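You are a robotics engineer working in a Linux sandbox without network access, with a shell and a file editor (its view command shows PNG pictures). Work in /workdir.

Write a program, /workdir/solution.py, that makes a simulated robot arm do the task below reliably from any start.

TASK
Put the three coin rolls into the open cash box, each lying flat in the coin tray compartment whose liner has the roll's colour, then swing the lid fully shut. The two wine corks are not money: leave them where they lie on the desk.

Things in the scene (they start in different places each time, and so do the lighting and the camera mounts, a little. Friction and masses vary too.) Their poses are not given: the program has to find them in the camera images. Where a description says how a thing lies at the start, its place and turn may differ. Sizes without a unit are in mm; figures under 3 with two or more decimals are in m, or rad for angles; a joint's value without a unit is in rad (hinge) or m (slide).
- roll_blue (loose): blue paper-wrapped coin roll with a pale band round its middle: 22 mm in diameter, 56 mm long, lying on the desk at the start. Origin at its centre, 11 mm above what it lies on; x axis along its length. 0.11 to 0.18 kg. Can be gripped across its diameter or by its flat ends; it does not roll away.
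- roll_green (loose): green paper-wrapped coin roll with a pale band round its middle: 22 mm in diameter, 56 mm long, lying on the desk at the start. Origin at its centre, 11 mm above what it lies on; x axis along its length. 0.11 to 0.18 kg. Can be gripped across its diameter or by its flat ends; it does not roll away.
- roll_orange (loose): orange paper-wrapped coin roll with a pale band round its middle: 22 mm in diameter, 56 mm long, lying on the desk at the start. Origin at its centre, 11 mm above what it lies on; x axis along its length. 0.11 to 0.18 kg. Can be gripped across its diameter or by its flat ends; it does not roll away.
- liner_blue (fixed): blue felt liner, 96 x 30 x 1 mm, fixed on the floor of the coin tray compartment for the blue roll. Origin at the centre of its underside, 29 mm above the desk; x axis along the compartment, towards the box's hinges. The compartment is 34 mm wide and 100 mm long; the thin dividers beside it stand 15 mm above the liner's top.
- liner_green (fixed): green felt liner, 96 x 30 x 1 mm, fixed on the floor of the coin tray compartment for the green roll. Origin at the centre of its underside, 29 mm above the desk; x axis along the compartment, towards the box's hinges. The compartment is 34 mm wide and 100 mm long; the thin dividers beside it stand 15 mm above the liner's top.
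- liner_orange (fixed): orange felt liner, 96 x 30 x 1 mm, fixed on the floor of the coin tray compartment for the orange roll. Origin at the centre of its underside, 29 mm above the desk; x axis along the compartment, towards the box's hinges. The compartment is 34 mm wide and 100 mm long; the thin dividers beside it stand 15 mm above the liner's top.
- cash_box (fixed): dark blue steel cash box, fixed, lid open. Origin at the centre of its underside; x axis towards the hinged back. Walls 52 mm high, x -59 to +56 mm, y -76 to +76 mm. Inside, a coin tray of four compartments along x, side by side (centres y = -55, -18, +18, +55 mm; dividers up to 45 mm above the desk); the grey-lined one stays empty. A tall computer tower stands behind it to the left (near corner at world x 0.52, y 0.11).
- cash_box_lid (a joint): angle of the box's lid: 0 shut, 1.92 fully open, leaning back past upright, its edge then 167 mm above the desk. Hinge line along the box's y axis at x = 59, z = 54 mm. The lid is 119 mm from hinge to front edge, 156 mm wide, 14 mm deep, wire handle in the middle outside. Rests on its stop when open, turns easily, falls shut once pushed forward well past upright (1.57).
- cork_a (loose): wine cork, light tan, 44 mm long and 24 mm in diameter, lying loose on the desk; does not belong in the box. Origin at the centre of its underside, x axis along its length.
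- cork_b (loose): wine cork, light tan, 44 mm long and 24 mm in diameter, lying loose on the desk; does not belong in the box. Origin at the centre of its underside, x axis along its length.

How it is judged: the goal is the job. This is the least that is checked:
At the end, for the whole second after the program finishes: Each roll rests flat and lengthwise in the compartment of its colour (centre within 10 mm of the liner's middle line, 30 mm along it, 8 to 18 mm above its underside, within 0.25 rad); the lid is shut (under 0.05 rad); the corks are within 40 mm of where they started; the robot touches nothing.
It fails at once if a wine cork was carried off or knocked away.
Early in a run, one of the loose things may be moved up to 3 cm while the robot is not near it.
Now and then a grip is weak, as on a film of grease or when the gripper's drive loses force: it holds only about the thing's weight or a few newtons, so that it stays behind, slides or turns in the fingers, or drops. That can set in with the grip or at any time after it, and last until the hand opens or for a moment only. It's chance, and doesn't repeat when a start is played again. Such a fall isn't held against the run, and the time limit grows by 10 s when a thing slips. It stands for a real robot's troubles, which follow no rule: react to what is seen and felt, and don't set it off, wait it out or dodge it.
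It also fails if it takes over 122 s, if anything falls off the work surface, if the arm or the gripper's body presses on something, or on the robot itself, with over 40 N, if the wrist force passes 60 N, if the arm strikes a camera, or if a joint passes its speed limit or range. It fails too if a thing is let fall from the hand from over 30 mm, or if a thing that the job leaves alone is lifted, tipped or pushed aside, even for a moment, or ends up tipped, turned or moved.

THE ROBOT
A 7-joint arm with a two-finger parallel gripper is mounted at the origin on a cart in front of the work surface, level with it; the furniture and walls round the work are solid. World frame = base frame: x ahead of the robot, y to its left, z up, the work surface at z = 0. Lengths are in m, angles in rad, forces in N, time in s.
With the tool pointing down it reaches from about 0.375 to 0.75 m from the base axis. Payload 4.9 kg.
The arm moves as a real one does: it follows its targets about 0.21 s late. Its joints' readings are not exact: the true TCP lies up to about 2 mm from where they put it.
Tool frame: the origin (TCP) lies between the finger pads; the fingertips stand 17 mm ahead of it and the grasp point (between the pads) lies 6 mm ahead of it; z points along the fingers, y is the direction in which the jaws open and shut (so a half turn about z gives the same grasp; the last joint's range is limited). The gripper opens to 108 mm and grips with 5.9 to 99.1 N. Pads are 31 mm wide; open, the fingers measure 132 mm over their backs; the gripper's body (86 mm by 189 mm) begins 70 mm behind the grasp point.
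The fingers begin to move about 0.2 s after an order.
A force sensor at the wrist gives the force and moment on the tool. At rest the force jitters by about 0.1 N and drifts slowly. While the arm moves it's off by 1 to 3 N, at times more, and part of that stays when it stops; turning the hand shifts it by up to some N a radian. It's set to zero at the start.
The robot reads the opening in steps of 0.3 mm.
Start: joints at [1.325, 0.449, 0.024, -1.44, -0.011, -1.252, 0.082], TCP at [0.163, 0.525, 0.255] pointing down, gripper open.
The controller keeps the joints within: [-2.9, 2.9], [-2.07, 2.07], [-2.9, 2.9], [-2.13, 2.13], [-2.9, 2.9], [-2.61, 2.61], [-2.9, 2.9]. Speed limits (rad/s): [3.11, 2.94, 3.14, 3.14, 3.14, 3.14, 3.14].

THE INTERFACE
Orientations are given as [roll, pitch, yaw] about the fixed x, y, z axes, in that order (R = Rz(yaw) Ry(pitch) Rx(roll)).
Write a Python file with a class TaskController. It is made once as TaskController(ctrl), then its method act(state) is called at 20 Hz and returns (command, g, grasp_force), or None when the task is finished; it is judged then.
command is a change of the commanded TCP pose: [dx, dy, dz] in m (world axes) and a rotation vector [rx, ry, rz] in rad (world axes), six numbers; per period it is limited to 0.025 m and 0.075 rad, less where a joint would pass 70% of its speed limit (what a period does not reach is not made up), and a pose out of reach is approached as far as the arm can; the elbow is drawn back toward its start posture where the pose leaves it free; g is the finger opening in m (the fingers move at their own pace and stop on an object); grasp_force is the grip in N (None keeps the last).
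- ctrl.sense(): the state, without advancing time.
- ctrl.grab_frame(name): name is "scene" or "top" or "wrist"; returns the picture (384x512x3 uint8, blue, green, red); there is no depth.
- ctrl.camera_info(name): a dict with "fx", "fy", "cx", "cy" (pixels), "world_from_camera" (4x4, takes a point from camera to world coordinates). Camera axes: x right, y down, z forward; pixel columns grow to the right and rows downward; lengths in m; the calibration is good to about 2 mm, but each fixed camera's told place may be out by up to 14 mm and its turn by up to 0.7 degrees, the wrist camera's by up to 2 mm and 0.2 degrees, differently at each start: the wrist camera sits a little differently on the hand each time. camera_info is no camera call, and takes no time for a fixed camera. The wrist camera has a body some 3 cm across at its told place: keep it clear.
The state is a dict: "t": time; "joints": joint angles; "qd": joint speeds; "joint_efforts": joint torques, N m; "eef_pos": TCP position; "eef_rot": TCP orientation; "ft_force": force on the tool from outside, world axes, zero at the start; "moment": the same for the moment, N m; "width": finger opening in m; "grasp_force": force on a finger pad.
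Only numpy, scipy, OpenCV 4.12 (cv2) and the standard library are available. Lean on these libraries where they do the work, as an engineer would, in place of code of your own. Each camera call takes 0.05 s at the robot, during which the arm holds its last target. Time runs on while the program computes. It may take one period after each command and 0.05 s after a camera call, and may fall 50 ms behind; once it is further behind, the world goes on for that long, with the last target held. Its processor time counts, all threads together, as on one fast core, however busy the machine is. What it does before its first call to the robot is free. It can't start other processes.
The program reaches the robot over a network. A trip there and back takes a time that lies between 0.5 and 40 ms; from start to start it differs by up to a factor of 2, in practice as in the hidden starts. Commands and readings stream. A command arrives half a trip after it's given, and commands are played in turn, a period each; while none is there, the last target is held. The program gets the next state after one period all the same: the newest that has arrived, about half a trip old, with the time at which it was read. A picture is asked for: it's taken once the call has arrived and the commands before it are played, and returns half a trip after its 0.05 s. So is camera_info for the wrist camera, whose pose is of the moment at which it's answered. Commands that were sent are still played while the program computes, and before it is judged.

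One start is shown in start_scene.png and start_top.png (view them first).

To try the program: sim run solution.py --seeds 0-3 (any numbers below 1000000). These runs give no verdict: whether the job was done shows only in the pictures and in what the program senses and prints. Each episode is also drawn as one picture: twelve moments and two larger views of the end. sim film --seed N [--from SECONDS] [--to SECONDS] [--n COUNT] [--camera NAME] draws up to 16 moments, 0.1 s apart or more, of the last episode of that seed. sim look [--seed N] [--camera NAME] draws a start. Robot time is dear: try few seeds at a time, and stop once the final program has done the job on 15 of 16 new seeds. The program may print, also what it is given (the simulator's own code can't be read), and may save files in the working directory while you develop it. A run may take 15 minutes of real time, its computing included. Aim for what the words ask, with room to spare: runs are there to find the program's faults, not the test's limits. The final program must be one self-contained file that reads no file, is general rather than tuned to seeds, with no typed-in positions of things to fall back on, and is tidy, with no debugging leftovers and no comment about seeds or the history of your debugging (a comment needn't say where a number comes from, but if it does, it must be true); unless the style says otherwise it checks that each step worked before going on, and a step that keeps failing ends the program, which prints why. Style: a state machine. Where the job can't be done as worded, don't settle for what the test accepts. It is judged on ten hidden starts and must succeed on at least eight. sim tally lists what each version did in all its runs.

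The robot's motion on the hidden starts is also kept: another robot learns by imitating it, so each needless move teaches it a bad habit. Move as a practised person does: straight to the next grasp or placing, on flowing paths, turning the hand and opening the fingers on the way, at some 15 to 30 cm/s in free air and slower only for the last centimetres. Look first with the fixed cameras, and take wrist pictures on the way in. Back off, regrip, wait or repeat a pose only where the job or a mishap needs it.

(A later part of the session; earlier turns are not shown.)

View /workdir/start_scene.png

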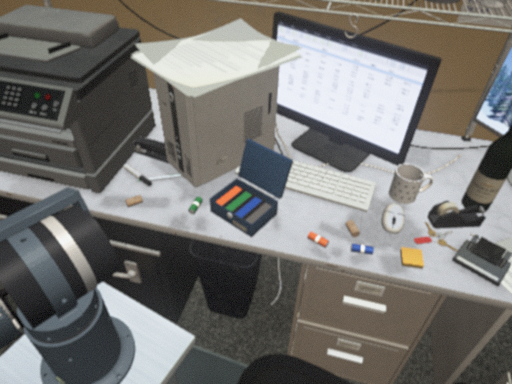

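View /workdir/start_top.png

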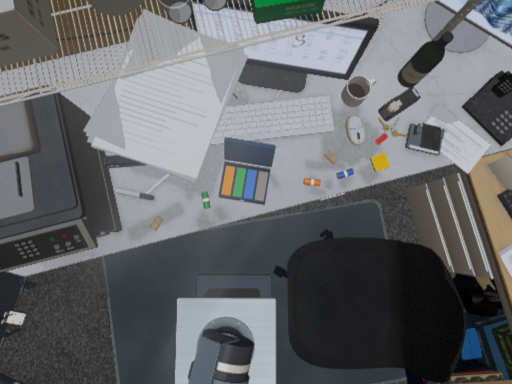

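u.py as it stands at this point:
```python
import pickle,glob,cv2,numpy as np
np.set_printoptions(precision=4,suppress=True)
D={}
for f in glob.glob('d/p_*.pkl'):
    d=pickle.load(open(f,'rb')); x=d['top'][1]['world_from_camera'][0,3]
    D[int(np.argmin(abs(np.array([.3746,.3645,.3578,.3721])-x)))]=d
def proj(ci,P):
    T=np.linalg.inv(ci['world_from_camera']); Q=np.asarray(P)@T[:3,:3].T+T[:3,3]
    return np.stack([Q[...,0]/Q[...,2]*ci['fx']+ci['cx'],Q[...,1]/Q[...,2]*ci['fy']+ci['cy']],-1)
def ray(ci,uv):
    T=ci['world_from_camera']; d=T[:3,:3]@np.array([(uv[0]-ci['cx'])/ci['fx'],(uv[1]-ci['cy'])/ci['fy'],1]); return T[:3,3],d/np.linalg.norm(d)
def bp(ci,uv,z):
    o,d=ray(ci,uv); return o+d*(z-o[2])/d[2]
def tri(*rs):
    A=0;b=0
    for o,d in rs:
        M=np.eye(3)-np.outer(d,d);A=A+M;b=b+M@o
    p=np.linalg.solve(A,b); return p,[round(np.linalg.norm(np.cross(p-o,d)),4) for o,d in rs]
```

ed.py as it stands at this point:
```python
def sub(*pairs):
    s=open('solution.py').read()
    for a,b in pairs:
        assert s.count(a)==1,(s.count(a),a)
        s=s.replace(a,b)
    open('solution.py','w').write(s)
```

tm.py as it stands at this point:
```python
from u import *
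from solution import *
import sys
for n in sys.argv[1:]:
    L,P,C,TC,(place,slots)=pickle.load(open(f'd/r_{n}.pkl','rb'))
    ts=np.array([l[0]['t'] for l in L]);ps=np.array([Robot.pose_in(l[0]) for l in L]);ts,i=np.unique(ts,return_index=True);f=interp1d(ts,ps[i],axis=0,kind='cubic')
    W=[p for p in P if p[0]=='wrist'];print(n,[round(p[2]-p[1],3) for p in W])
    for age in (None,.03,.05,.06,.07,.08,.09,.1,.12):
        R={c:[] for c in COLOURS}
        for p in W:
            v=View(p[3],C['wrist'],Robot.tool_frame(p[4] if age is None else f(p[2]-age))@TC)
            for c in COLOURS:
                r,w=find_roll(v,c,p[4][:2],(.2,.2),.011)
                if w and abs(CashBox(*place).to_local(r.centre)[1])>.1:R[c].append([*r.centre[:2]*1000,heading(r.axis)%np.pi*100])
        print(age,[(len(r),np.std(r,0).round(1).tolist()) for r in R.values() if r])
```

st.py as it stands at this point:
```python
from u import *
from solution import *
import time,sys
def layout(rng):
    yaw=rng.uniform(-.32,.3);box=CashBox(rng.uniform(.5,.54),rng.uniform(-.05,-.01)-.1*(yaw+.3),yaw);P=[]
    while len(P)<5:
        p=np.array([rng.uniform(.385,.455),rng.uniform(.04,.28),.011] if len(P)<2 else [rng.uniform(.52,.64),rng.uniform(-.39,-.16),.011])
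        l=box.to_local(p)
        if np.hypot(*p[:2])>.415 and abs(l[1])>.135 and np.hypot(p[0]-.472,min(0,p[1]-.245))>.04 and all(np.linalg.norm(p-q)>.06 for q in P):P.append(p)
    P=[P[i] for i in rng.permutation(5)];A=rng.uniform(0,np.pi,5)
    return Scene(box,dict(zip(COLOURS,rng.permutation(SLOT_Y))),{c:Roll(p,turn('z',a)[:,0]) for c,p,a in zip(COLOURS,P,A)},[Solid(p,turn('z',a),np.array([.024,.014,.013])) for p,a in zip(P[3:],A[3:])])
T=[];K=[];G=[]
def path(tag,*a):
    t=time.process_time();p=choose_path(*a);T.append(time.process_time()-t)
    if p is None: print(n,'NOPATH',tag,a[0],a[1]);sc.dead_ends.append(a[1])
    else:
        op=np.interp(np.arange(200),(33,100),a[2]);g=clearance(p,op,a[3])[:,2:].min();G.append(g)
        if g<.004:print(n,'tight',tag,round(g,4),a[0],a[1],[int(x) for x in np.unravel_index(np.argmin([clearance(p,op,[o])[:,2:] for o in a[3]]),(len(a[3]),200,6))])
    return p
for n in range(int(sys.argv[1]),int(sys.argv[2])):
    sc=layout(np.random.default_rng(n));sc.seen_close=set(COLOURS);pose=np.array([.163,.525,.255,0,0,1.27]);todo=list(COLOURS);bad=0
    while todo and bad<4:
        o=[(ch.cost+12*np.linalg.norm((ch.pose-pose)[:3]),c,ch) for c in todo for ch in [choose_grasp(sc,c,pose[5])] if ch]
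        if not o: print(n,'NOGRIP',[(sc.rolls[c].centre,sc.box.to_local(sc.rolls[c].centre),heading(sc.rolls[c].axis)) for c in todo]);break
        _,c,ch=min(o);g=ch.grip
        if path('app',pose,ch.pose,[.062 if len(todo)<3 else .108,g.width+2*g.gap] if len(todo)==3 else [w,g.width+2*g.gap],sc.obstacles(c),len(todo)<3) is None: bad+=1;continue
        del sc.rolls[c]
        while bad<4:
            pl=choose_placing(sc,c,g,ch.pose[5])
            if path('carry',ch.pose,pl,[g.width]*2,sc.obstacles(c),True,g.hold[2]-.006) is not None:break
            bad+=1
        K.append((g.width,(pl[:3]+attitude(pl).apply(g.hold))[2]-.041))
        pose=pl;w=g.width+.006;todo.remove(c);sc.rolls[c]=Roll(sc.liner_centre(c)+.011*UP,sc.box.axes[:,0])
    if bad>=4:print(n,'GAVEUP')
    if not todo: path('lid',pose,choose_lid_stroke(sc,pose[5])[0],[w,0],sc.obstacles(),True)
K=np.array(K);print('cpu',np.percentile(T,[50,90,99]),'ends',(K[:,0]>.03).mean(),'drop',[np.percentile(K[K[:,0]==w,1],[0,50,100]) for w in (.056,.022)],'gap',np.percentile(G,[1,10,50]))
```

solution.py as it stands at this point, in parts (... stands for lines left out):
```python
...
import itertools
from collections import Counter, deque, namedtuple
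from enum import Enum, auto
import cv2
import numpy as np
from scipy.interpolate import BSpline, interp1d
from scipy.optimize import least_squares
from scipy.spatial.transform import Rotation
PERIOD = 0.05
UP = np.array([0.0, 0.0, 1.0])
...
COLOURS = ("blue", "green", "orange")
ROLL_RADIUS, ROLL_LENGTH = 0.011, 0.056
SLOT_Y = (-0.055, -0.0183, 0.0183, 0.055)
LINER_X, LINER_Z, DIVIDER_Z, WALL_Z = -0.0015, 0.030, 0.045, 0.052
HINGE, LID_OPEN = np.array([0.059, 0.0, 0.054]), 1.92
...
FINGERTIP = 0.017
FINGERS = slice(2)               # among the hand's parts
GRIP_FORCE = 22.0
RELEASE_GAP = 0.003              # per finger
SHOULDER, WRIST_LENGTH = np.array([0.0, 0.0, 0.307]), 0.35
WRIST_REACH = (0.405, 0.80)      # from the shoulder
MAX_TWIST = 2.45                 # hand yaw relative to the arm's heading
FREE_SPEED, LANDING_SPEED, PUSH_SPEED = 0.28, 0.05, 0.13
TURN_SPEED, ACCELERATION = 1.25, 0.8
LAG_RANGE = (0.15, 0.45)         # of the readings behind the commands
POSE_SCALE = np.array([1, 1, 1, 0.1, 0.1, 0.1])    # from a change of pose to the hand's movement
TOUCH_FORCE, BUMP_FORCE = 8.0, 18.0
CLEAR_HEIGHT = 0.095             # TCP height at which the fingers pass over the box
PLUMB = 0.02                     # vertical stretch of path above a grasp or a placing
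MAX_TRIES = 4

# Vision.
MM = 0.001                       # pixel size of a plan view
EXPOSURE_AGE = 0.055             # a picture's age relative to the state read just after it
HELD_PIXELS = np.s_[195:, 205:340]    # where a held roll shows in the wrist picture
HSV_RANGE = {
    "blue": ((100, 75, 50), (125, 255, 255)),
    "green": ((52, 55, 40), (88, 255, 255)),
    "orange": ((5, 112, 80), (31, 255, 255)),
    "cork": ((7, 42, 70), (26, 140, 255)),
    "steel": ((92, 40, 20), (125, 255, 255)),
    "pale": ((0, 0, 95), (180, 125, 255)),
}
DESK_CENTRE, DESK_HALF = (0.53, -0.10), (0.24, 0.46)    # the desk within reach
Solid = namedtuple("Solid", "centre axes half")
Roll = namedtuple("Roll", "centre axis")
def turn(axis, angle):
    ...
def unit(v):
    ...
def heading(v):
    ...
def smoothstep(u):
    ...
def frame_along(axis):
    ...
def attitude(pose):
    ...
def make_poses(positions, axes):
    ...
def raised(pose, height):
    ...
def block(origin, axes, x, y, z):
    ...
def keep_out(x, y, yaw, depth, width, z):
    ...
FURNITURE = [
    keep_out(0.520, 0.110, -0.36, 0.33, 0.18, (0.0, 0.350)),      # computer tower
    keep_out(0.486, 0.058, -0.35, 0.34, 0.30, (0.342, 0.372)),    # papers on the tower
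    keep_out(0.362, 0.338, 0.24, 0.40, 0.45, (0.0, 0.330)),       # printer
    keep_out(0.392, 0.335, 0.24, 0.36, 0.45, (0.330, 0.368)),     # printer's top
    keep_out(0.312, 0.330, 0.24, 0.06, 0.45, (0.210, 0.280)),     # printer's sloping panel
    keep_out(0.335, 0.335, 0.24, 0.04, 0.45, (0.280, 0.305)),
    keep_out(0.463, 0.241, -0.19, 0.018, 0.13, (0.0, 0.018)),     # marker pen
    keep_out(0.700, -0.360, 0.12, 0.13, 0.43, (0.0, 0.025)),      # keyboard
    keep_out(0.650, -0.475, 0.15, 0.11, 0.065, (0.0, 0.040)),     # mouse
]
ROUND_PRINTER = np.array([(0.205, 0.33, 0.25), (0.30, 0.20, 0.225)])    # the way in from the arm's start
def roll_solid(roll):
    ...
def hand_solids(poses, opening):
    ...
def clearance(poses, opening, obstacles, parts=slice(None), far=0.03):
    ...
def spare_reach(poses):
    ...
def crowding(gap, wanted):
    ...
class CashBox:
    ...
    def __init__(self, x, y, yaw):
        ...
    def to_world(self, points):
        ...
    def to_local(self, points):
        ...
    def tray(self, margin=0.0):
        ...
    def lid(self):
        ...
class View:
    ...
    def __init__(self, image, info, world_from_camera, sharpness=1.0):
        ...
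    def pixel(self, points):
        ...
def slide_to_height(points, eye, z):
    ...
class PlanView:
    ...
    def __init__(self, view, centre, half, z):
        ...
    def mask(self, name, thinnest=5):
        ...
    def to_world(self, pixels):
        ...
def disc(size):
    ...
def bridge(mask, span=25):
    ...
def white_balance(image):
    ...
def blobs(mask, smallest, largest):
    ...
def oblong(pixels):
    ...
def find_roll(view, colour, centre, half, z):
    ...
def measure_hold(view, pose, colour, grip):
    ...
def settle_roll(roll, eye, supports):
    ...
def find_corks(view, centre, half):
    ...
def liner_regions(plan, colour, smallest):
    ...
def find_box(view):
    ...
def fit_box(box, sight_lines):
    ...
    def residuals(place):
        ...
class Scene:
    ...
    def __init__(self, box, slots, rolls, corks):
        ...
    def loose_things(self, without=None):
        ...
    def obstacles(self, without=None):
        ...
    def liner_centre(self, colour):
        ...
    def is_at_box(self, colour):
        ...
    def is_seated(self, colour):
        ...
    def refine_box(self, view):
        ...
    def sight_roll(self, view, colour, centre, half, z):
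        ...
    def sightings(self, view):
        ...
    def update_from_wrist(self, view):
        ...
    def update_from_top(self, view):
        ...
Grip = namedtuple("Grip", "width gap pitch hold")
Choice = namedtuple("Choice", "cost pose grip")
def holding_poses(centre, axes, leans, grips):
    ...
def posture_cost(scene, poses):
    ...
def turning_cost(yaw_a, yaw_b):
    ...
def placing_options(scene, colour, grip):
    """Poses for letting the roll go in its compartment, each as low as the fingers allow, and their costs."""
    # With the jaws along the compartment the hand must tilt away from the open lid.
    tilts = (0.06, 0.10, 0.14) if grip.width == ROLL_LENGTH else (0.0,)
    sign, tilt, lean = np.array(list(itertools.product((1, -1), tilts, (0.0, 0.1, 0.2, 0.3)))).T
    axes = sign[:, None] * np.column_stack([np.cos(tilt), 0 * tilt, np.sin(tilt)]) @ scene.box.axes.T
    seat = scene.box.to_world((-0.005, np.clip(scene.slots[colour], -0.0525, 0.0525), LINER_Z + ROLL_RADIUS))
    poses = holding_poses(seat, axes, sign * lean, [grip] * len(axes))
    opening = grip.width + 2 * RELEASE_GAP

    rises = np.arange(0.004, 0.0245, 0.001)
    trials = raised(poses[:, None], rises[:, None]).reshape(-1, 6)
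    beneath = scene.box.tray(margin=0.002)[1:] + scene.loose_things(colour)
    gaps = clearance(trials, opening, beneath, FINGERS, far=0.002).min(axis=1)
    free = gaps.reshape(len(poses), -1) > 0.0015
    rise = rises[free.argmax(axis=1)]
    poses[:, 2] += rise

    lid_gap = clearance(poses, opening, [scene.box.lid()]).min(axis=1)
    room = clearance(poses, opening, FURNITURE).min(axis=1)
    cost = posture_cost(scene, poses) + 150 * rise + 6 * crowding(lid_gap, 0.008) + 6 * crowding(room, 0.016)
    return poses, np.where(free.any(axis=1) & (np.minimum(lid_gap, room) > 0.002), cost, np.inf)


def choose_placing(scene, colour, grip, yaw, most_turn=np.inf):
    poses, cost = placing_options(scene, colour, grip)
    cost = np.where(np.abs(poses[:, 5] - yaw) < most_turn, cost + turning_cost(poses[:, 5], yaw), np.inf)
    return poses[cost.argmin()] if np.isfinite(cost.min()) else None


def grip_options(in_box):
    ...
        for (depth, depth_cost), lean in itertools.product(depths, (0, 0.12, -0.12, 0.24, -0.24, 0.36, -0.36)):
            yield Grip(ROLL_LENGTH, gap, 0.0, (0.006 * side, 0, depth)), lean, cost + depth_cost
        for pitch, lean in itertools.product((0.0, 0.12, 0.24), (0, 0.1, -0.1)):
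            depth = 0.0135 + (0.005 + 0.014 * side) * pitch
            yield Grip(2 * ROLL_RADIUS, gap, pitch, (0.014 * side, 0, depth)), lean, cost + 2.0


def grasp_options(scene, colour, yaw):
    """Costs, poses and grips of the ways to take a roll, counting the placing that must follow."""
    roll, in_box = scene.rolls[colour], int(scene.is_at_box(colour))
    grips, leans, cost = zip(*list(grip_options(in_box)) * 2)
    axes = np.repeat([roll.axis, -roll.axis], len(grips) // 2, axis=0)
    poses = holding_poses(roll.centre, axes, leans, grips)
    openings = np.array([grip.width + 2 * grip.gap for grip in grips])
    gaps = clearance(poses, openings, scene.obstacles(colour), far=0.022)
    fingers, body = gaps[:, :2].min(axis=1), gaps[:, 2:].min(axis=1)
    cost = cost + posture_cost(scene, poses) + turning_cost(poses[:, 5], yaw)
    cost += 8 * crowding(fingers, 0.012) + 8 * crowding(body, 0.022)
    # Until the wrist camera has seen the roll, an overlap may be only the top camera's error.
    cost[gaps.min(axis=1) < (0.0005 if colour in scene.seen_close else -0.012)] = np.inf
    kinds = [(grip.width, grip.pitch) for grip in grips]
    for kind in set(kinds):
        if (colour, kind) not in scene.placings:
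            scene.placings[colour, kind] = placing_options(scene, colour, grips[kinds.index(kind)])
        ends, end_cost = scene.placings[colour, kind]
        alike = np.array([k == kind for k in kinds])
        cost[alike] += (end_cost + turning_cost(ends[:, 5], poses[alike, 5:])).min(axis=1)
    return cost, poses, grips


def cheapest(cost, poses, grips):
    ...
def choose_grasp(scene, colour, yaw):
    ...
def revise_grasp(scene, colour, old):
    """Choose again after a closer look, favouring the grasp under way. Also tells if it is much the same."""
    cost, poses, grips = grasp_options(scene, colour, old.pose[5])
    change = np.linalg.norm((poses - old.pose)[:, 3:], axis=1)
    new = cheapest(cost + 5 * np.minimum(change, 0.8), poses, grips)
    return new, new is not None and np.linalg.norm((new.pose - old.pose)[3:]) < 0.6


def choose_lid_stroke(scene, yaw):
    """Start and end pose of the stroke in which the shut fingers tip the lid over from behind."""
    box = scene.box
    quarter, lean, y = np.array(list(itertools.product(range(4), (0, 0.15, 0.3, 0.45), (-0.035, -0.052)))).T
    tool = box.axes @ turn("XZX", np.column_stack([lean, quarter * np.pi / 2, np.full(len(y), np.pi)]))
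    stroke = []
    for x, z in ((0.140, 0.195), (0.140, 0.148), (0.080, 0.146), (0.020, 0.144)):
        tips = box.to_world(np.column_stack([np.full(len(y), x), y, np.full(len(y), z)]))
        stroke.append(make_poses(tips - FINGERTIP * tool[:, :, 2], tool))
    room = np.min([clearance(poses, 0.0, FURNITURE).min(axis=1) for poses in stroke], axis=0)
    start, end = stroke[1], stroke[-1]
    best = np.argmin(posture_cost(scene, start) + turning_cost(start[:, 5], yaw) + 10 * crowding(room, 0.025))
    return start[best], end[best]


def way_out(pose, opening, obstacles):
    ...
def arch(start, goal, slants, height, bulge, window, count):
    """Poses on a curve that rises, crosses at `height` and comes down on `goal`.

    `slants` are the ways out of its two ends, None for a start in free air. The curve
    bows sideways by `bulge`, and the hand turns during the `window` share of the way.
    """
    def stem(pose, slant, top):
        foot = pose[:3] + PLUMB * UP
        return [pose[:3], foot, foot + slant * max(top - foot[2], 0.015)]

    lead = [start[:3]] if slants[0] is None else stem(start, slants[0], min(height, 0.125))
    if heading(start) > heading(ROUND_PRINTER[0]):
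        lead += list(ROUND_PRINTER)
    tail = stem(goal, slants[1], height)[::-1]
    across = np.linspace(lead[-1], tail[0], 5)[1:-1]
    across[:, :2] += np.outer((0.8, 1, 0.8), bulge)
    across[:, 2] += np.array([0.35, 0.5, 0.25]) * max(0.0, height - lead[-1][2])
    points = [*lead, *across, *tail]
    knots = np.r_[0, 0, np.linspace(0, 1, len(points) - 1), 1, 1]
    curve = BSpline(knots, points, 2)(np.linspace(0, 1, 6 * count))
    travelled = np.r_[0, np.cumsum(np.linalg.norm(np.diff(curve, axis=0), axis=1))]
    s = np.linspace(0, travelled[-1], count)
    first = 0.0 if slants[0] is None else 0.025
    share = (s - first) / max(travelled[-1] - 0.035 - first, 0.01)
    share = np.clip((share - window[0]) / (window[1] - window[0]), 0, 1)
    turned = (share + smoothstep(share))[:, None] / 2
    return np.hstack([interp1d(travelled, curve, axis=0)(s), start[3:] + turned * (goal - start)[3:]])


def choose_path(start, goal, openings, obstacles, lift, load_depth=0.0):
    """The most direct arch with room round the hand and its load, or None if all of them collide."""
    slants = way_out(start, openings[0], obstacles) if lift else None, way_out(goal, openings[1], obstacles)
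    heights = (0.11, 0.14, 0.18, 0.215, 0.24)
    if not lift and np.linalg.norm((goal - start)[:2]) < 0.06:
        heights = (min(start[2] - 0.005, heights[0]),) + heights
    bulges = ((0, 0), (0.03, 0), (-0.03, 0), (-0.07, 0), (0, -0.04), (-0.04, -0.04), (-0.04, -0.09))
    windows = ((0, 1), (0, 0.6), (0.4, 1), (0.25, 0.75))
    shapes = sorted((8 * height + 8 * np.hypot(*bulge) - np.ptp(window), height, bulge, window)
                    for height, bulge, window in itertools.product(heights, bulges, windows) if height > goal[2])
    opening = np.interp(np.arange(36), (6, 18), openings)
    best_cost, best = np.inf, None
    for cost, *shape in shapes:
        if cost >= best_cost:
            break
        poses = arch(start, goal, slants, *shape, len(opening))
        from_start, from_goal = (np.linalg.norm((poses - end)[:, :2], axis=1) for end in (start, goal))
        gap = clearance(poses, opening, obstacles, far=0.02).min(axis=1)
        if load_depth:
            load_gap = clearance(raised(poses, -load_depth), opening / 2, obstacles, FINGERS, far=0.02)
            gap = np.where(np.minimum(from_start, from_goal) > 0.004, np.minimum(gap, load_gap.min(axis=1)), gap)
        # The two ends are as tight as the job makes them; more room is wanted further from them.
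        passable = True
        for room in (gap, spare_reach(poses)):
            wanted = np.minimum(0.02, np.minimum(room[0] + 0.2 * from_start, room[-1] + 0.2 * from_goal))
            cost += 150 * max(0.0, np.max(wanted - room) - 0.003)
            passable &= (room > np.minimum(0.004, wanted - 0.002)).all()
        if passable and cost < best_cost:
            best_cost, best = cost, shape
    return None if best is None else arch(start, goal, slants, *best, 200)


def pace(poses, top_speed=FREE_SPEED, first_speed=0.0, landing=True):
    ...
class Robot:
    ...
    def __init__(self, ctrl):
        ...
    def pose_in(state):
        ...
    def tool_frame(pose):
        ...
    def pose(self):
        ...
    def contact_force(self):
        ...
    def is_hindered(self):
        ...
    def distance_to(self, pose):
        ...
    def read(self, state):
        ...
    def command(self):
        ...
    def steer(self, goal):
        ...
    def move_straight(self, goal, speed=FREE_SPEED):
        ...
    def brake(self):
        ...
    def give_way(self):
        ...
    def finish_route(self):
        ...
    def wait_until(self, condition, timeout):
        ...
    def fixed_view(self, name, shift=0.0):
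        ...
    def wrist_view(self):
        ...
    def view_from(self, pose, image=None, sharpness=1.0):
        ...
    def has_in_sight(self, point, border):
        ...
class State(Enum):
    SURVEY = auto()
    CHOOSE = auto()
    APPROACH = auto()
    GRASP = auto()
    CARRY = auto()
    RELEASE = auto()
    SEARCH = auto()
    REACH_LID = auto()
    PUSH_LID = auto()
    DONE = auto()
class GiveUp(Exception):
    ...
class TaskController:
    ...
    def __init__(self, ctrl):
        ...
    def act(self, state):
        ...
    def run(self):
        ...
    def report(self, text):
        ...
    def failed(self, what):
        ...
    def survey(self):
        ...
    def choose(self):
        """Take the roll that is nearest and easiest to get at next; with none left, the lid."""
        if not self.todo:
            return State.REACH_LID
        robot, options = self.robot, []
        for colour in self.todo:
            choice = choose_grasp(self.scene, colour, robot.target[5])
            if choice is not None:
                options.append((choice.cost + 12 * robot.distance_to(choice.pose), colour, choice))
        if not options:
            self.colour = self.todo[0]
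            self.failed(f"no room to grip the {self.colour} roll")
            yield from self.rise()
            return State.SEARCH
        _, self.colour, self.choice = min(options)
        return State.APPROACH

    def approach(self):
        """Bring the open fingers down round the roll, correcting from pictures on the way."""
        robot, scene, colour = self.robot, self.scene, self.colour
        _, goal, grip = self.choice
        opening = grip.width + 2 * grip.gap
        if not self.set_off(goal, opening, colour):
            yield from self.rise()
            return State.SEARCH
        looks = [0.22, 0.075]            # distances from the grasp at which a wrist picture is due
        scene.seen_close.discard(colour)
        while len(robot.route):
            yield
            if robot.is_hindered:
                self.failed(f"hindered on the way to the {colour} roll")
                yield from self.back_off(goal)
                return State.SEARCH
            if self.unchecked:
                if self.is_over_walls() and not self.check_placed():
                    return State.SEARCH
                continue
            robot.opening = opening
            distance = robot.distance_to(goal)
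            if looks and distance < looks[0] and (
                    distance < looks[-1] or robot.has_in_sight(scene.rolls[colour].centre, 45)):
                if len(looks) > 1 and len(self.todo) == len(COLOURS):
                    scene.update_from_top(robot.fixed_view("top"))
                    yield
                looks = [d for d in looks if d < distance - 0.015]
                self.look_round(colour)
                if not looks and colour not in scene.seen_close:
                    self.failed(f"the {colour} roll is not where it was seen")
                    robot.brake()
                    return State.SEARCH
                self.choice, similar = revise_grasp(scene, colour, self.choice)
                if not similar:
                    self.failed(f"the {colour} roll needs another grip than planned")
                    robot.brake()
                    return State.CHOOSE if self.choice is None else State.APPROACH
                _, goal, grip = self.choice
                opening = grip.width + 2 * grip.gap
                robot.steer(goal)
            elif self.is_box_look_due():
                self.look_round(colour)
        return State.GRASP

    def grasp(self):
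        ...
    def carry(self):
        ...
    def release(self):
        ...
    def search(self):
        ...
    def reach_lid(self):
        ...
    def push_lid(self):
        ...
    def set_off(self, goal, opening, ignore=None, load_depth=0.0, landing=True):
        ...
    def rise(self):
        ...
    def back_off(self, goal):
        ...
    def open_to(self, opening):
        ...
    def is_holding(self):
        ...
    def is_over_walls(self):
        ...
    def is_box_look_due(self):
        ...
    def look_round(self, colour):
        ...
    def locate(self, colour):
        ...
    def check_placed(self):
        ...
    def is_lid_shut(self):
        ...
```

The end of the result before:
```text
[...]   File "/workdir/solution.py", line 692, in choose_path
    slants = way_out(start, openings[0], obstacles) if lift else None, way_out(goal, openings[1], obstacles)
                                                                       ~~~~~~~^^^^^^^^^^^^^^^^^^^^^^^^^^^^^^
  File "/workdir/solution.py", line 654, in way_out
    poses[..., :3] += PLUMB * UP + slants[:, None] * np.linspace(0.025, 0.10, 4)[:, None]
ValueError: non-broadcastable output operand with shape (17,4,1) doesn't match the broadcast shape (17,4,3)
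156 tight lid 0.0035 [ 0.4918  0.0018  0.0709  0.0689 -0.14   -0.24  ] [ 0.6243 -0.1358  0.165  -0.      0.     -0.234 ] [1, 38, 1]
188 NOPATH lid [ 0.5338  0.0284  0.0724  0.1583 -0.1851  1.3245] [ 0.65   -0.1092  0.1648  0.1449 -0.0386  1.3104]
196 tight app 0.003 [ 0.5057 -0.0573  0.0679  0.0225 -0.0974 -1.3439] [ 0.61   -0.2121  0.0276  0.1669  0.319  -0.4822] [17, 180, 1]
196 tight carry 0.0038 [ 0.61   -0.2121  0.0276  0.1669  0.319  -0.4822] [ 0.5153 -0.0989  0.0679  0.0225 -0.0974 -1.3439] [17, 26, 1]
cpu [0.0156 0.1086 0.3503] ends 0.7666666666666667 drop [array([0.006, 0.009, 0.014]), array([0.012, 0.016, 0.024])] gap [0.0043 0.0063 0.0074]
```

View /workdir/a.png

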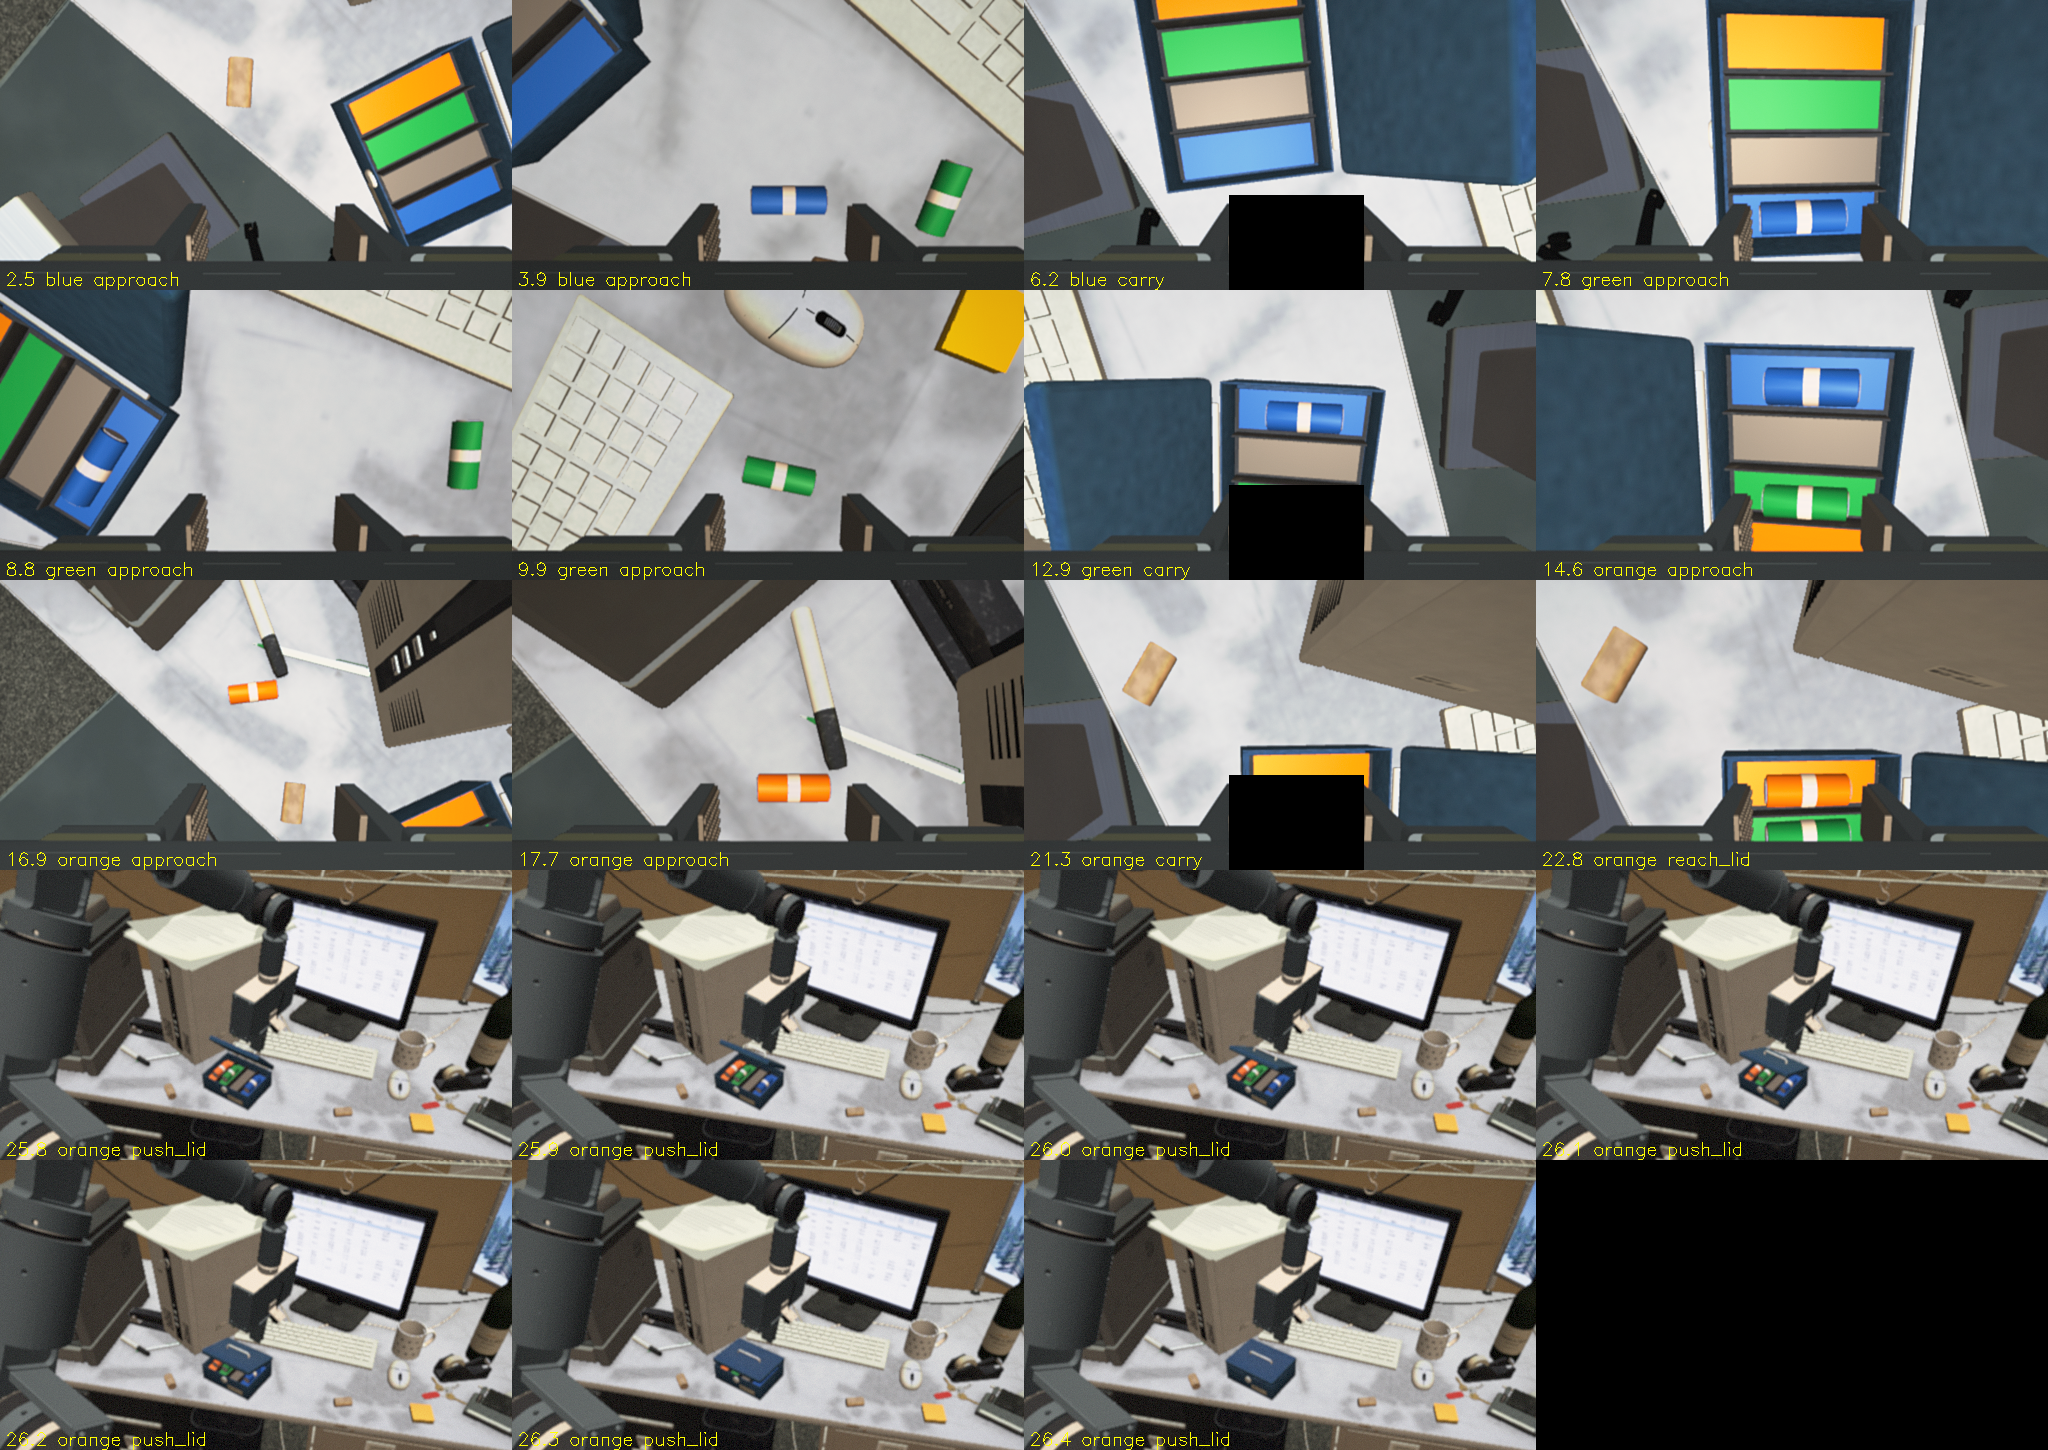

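```bash
cd /workdir; python3 - <<'E'
from u import *
from solution import *
def cams(n):
    L,P,C,TC,_=pickle.load(open(f'd/r_{n}.pkl','rb'))
    return [dict(C['wrist'],world_from_camera=Robot.tool_frame(p[4])@TC) for p in P if p[0]=='wrist']
a,b=cams('55660'),cams('23657')
print('kb',*tri(ray(a[5],(220,105)),ray(b[5],(194,52)),ray(b[9],(113,43)),ray(b[4],(486,72))),bp(b[9],(184,250),.01),bp(b[4],(80,28),.01))
print('pen',*tri(ray(a[8],(283,96)),ray(a[9],(327,188)),ray(b[0],(296,60)),ray(b[1],(172,63))),*tri(ray(a[9],(289,28)),ray(a[9],(289,28.1))),bp(a[9],(289,28),.008))
print('printer',*tri(ray(a[8],(157,70)),ray(a[9],(150,127)),ray(b[0],(137,55))),bp(a[9],(305,0),0))
print('tower',*tri(ray(a[8],(388,166)),ray(a[10],(276,81)),ray(a[11],(258,70)),ray(b[0],(427,122))))
from ed import sub
s=open('solution.py').read()
i=s.index('    kinds = [(grip.width');j=s.index('def choose_lid_stroke')
s=s[:i]+'''    kinds = [grip._replace(gap=0) for grip in grips]
    best = None
    for i in np.argsort(cost):
        if cost[i] >= (best.cost if best else np.inf):
            break
        if (colour, kinds[i]) not in scene.placings:
            scene.placings[colour, kinds[i]] = placing_options(scene, colour, kinds[i])
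        ends, end_cost = scene.placings[colour, kinds[i]]
        total = cost[i] + np.min(end_cost + turning_cost(ends[:, 5], poses[i, 5]))
        if total < (best.cost if best else np.inf):
            best = Choice(total, poses[i], grips[i])
    return best


'''.replace('''    kinds = [grip._replace(gap=0) for grip in grips]
''','').replace("        if (colour, kinds[i]) not","        key = colour, grips[i]._replace(gap=0)\n        if key not").replace("colour, kinds[i]]","key]").replace("kinds[i]","grips[i]")+s[j:]
open('solution.py','w').write(s)
sub(('''def grasp_options(scene, colour, yaw):
    """Costs, poses and grips of the ways to take a roll, counting the placing that must follow."""
''','''def choose_grasp(scene, colour, pose, under_way=False):
    """The cheapest grasp from `pose`, counting the placing that must follow, or None if there is no room.

    With `under_way`, `pose` is the grasp already being approached, which is kept if it can be.
    """
'''),
('''turning_cost(poses[:, 5], yaw)
    cost += 8''','''turning_cost(poses[:, 5], pose[5])
    if under_way:
        cost += 5 * np.minimum(np.linalg.norm((poses - pose)[:, 3:], axis=1), 0.8)
    cost += 8'''),
("(0.0005 if colour in","(-0.001 if colour in"),
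("150 * rise + 6","150 * (rise - rises[0]) + 6"),
("choose_grasp(self.scene, colour, robot.target[5])","choose_grasp(self.scene, colour, robot.target)"),
('''                self.choice, similar = revise_grasp(scene, colour, self.choice)
                if not similar:
''','''                self.choice = choose_grasp(scene, colour, goal, under_way=True)
                if self.choice is None or np.linalg.norm((self.choice.pose - goal)[3:]) > 0.6:
'''),
("((100, 75, 50)","((95, 75, 50)"),
("min(height, 0.125))","min(height, 0.11))"),("[0.35, 0.5, 0.25]","[0.05, 0.3, 0.25]"),
("        for room in (gap, spare_reach(poses)):","        for room in (gap, clearance(poses, opening, FURNITURE, far=0.02).min(axis=1), spare_reach(poses)):"),
)
E
sed -i 's/choose_grasp(sc,c,pose\[5\])/choose_grasp(sc,c,pose)/; s/todo.remove(c);/todo.remove(c);sc.placings.clear();/' st.py
export OMP_NUM_THREADS=1; for i in 0 1 2 3; do python3 st.py $((i*50)) $((i*50+50)) > d/st$i.txt 2>&1 & done; wait; cat d/st?.txt
```

```text
kb [ 0.7056 -0.3583  0.0078] [np.float64(0.0006), np.float64(0.0015), np.float64(0.0008), np.float64(0.0021)] [ 0.6883 -0.1992  0.01  ] [ 0.6544 -0.0164  0.01  ]
pen [0.4726 0.2422 0.009 ] [np.float64(0.0005), np.float64(0.0019), np.float64(0.002), np.float64(0.0014)] [0.42   0.2647 0.2791] [np.float64(0.0), np.float64(0.0)] [0.5017 0.3693 0.008 ]
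printer [ 0.3686  0.3492 -0.0005] [np.float64(0.0005), np.float64(0.0002), np.float64(0.0007)] [0.5257 0.3872 0.    ]
tower [0.5249 0.1148 0.0175] [np.float64(0.001), np.float64(0.0009), np.float64(0.0019), np.float64(0.0031)]
16 tight app 0.003 [ 0.5087 -0.0291  0.0698  0.1033 -0.0965 -1.5343] [ 0.3852  0.2497  0.0244  0.0191 -0.0982 -1.3789] [1, 65, 1]
19 tight carry 0.0032 [ 0.4306  0.228   0.0304 -0.0287 -0.2383 -0.1198] [ 0.5269 -0.1151  0.0679 -0.0059 -0.0998 -1.6302] [0, 77, 1]
46 tight app 0.0022 [ 0.5007 -0.1127  0.0679  0.0239 -0.0971 -1.3293] [0.4182 0.2681 0.0253 0.2002 0.1653 2.6602] [2, 199, 1]
46 tight carry 0.0022 [0.4182 0.2681 0.0253 0.2002 0.1653 2.6602] [ 0.4963 -0.0409  0.0743  0.0574 -0.233   0.2415] [2, 0, 1]
cpu [0.0267 0.3262 0.5587] ends 0.7333333333333333 drop [array([0.006, 0.009, 0.012]), array([0.011, 0.016, 0.024])] gap [0.0036 0.0063 0.0074]
91 NOPATH app [ 0.5262 -0.0479  0.0676  0.1787 -0.1656 -1.7012] [ 0.6272 -0.1882  0.0297  0.0902  0.3485 -0.2531]
cpu [0.0217 0.3238 0.5749] ends 0.74 drop [array([0.006, 0.009, 0.014]), array([0.009, 0.016, 0.024])] gap [0.006  0.0063 0.0074]
112 tight app 0.0016 [ 0.5136 -0.0744  0.0678  0.0727 -0.1212  1.328 ] [ 0.4157  0.2287  0.029   0.2218 -0.0916  1.1793] [1, 88, 1]
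120 tight app 0.0029 [0.163 0.525 0.255 0.    0.    1.27 ] [0.4141 0.2714 0.0304 0.1859 0.1518 2.2557] [3, 199, 5]
120 tight carry 0.0029 [0.4141 0.2714 0.0304 0.1859 0.1518 2.2557] [ 0.5063 -0.1437  0.0679  0.0208 -0.0978  1.7801] [3, 0, 5]
132 tight app 0.0026 [ 0.5312 -0.0094  0.0664  0.0973 -0.023  -0.2316] [ 0.4146  0.2662  0.0244  0.0727 -0.0687  2.3842] [3, 199, 5]
132 tight carry 0.0026 [ 0.4146  0.2662  0.0244  0.0727 -0.0687  2.3842] [ 0.5248  0.0245  0.0779  0.292  -0.0689 -0.2316] [3, 0, 5]
132 tight lid 0.0026 [ 0.5248  0.0245  0.0779  0.292  -0.0689 -0.2316] [ 0.6559 -0.1123  0.1648  0.146  -0.0344 -0.2316] [0, 0, 1]
139 NOPATH carry [ 0.3886  0.2635  0.0304  0.2263 -0.0799  1.2316] [ 0.5193 -0.0173  0.0698  0.0938 -0.1056  1.5142]
cpu [0.0234 0.3396 0.5903] ends 0.7733333333333333 drop [array([0.006, 0.007, 0.014]), array([0.012, 0.016, 0.024])] gap [0.0028 0.0063 0.0074]
166 tight carry 0.0026 [ 0.4011  0.2624  0.0252  0.2596 -0.0053  1.9498] [ 0.4963 -0.0485  0.0762  0.1271 -0.2264  0.112 ] [0, 111, 1]
196 tight app 0.003 [ 0.5057 -0.0573  0.0679  0.0225 -0.0974 -1.3439] [ 0.61   -0.2121  0.0276  0.1669  0.319  -0.4822] [17, 180, 1]
196 tight carry 0.0038 [ 0.61   -0.2121  0.0276  0.1669  0.319  -0.4822] [ 0.5153 -0.0989  0.0679  0.0225 -0.0974 -1.3439] [17, 26, 1]
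cpu [0.025  0.3119 0.5807] ends 0.7733333333333333 drop [array([0.006, 0.009, 0.014]), array([0.012, 0.016, 0.024])] gap [0.0063 0.0063 0.0074]
```

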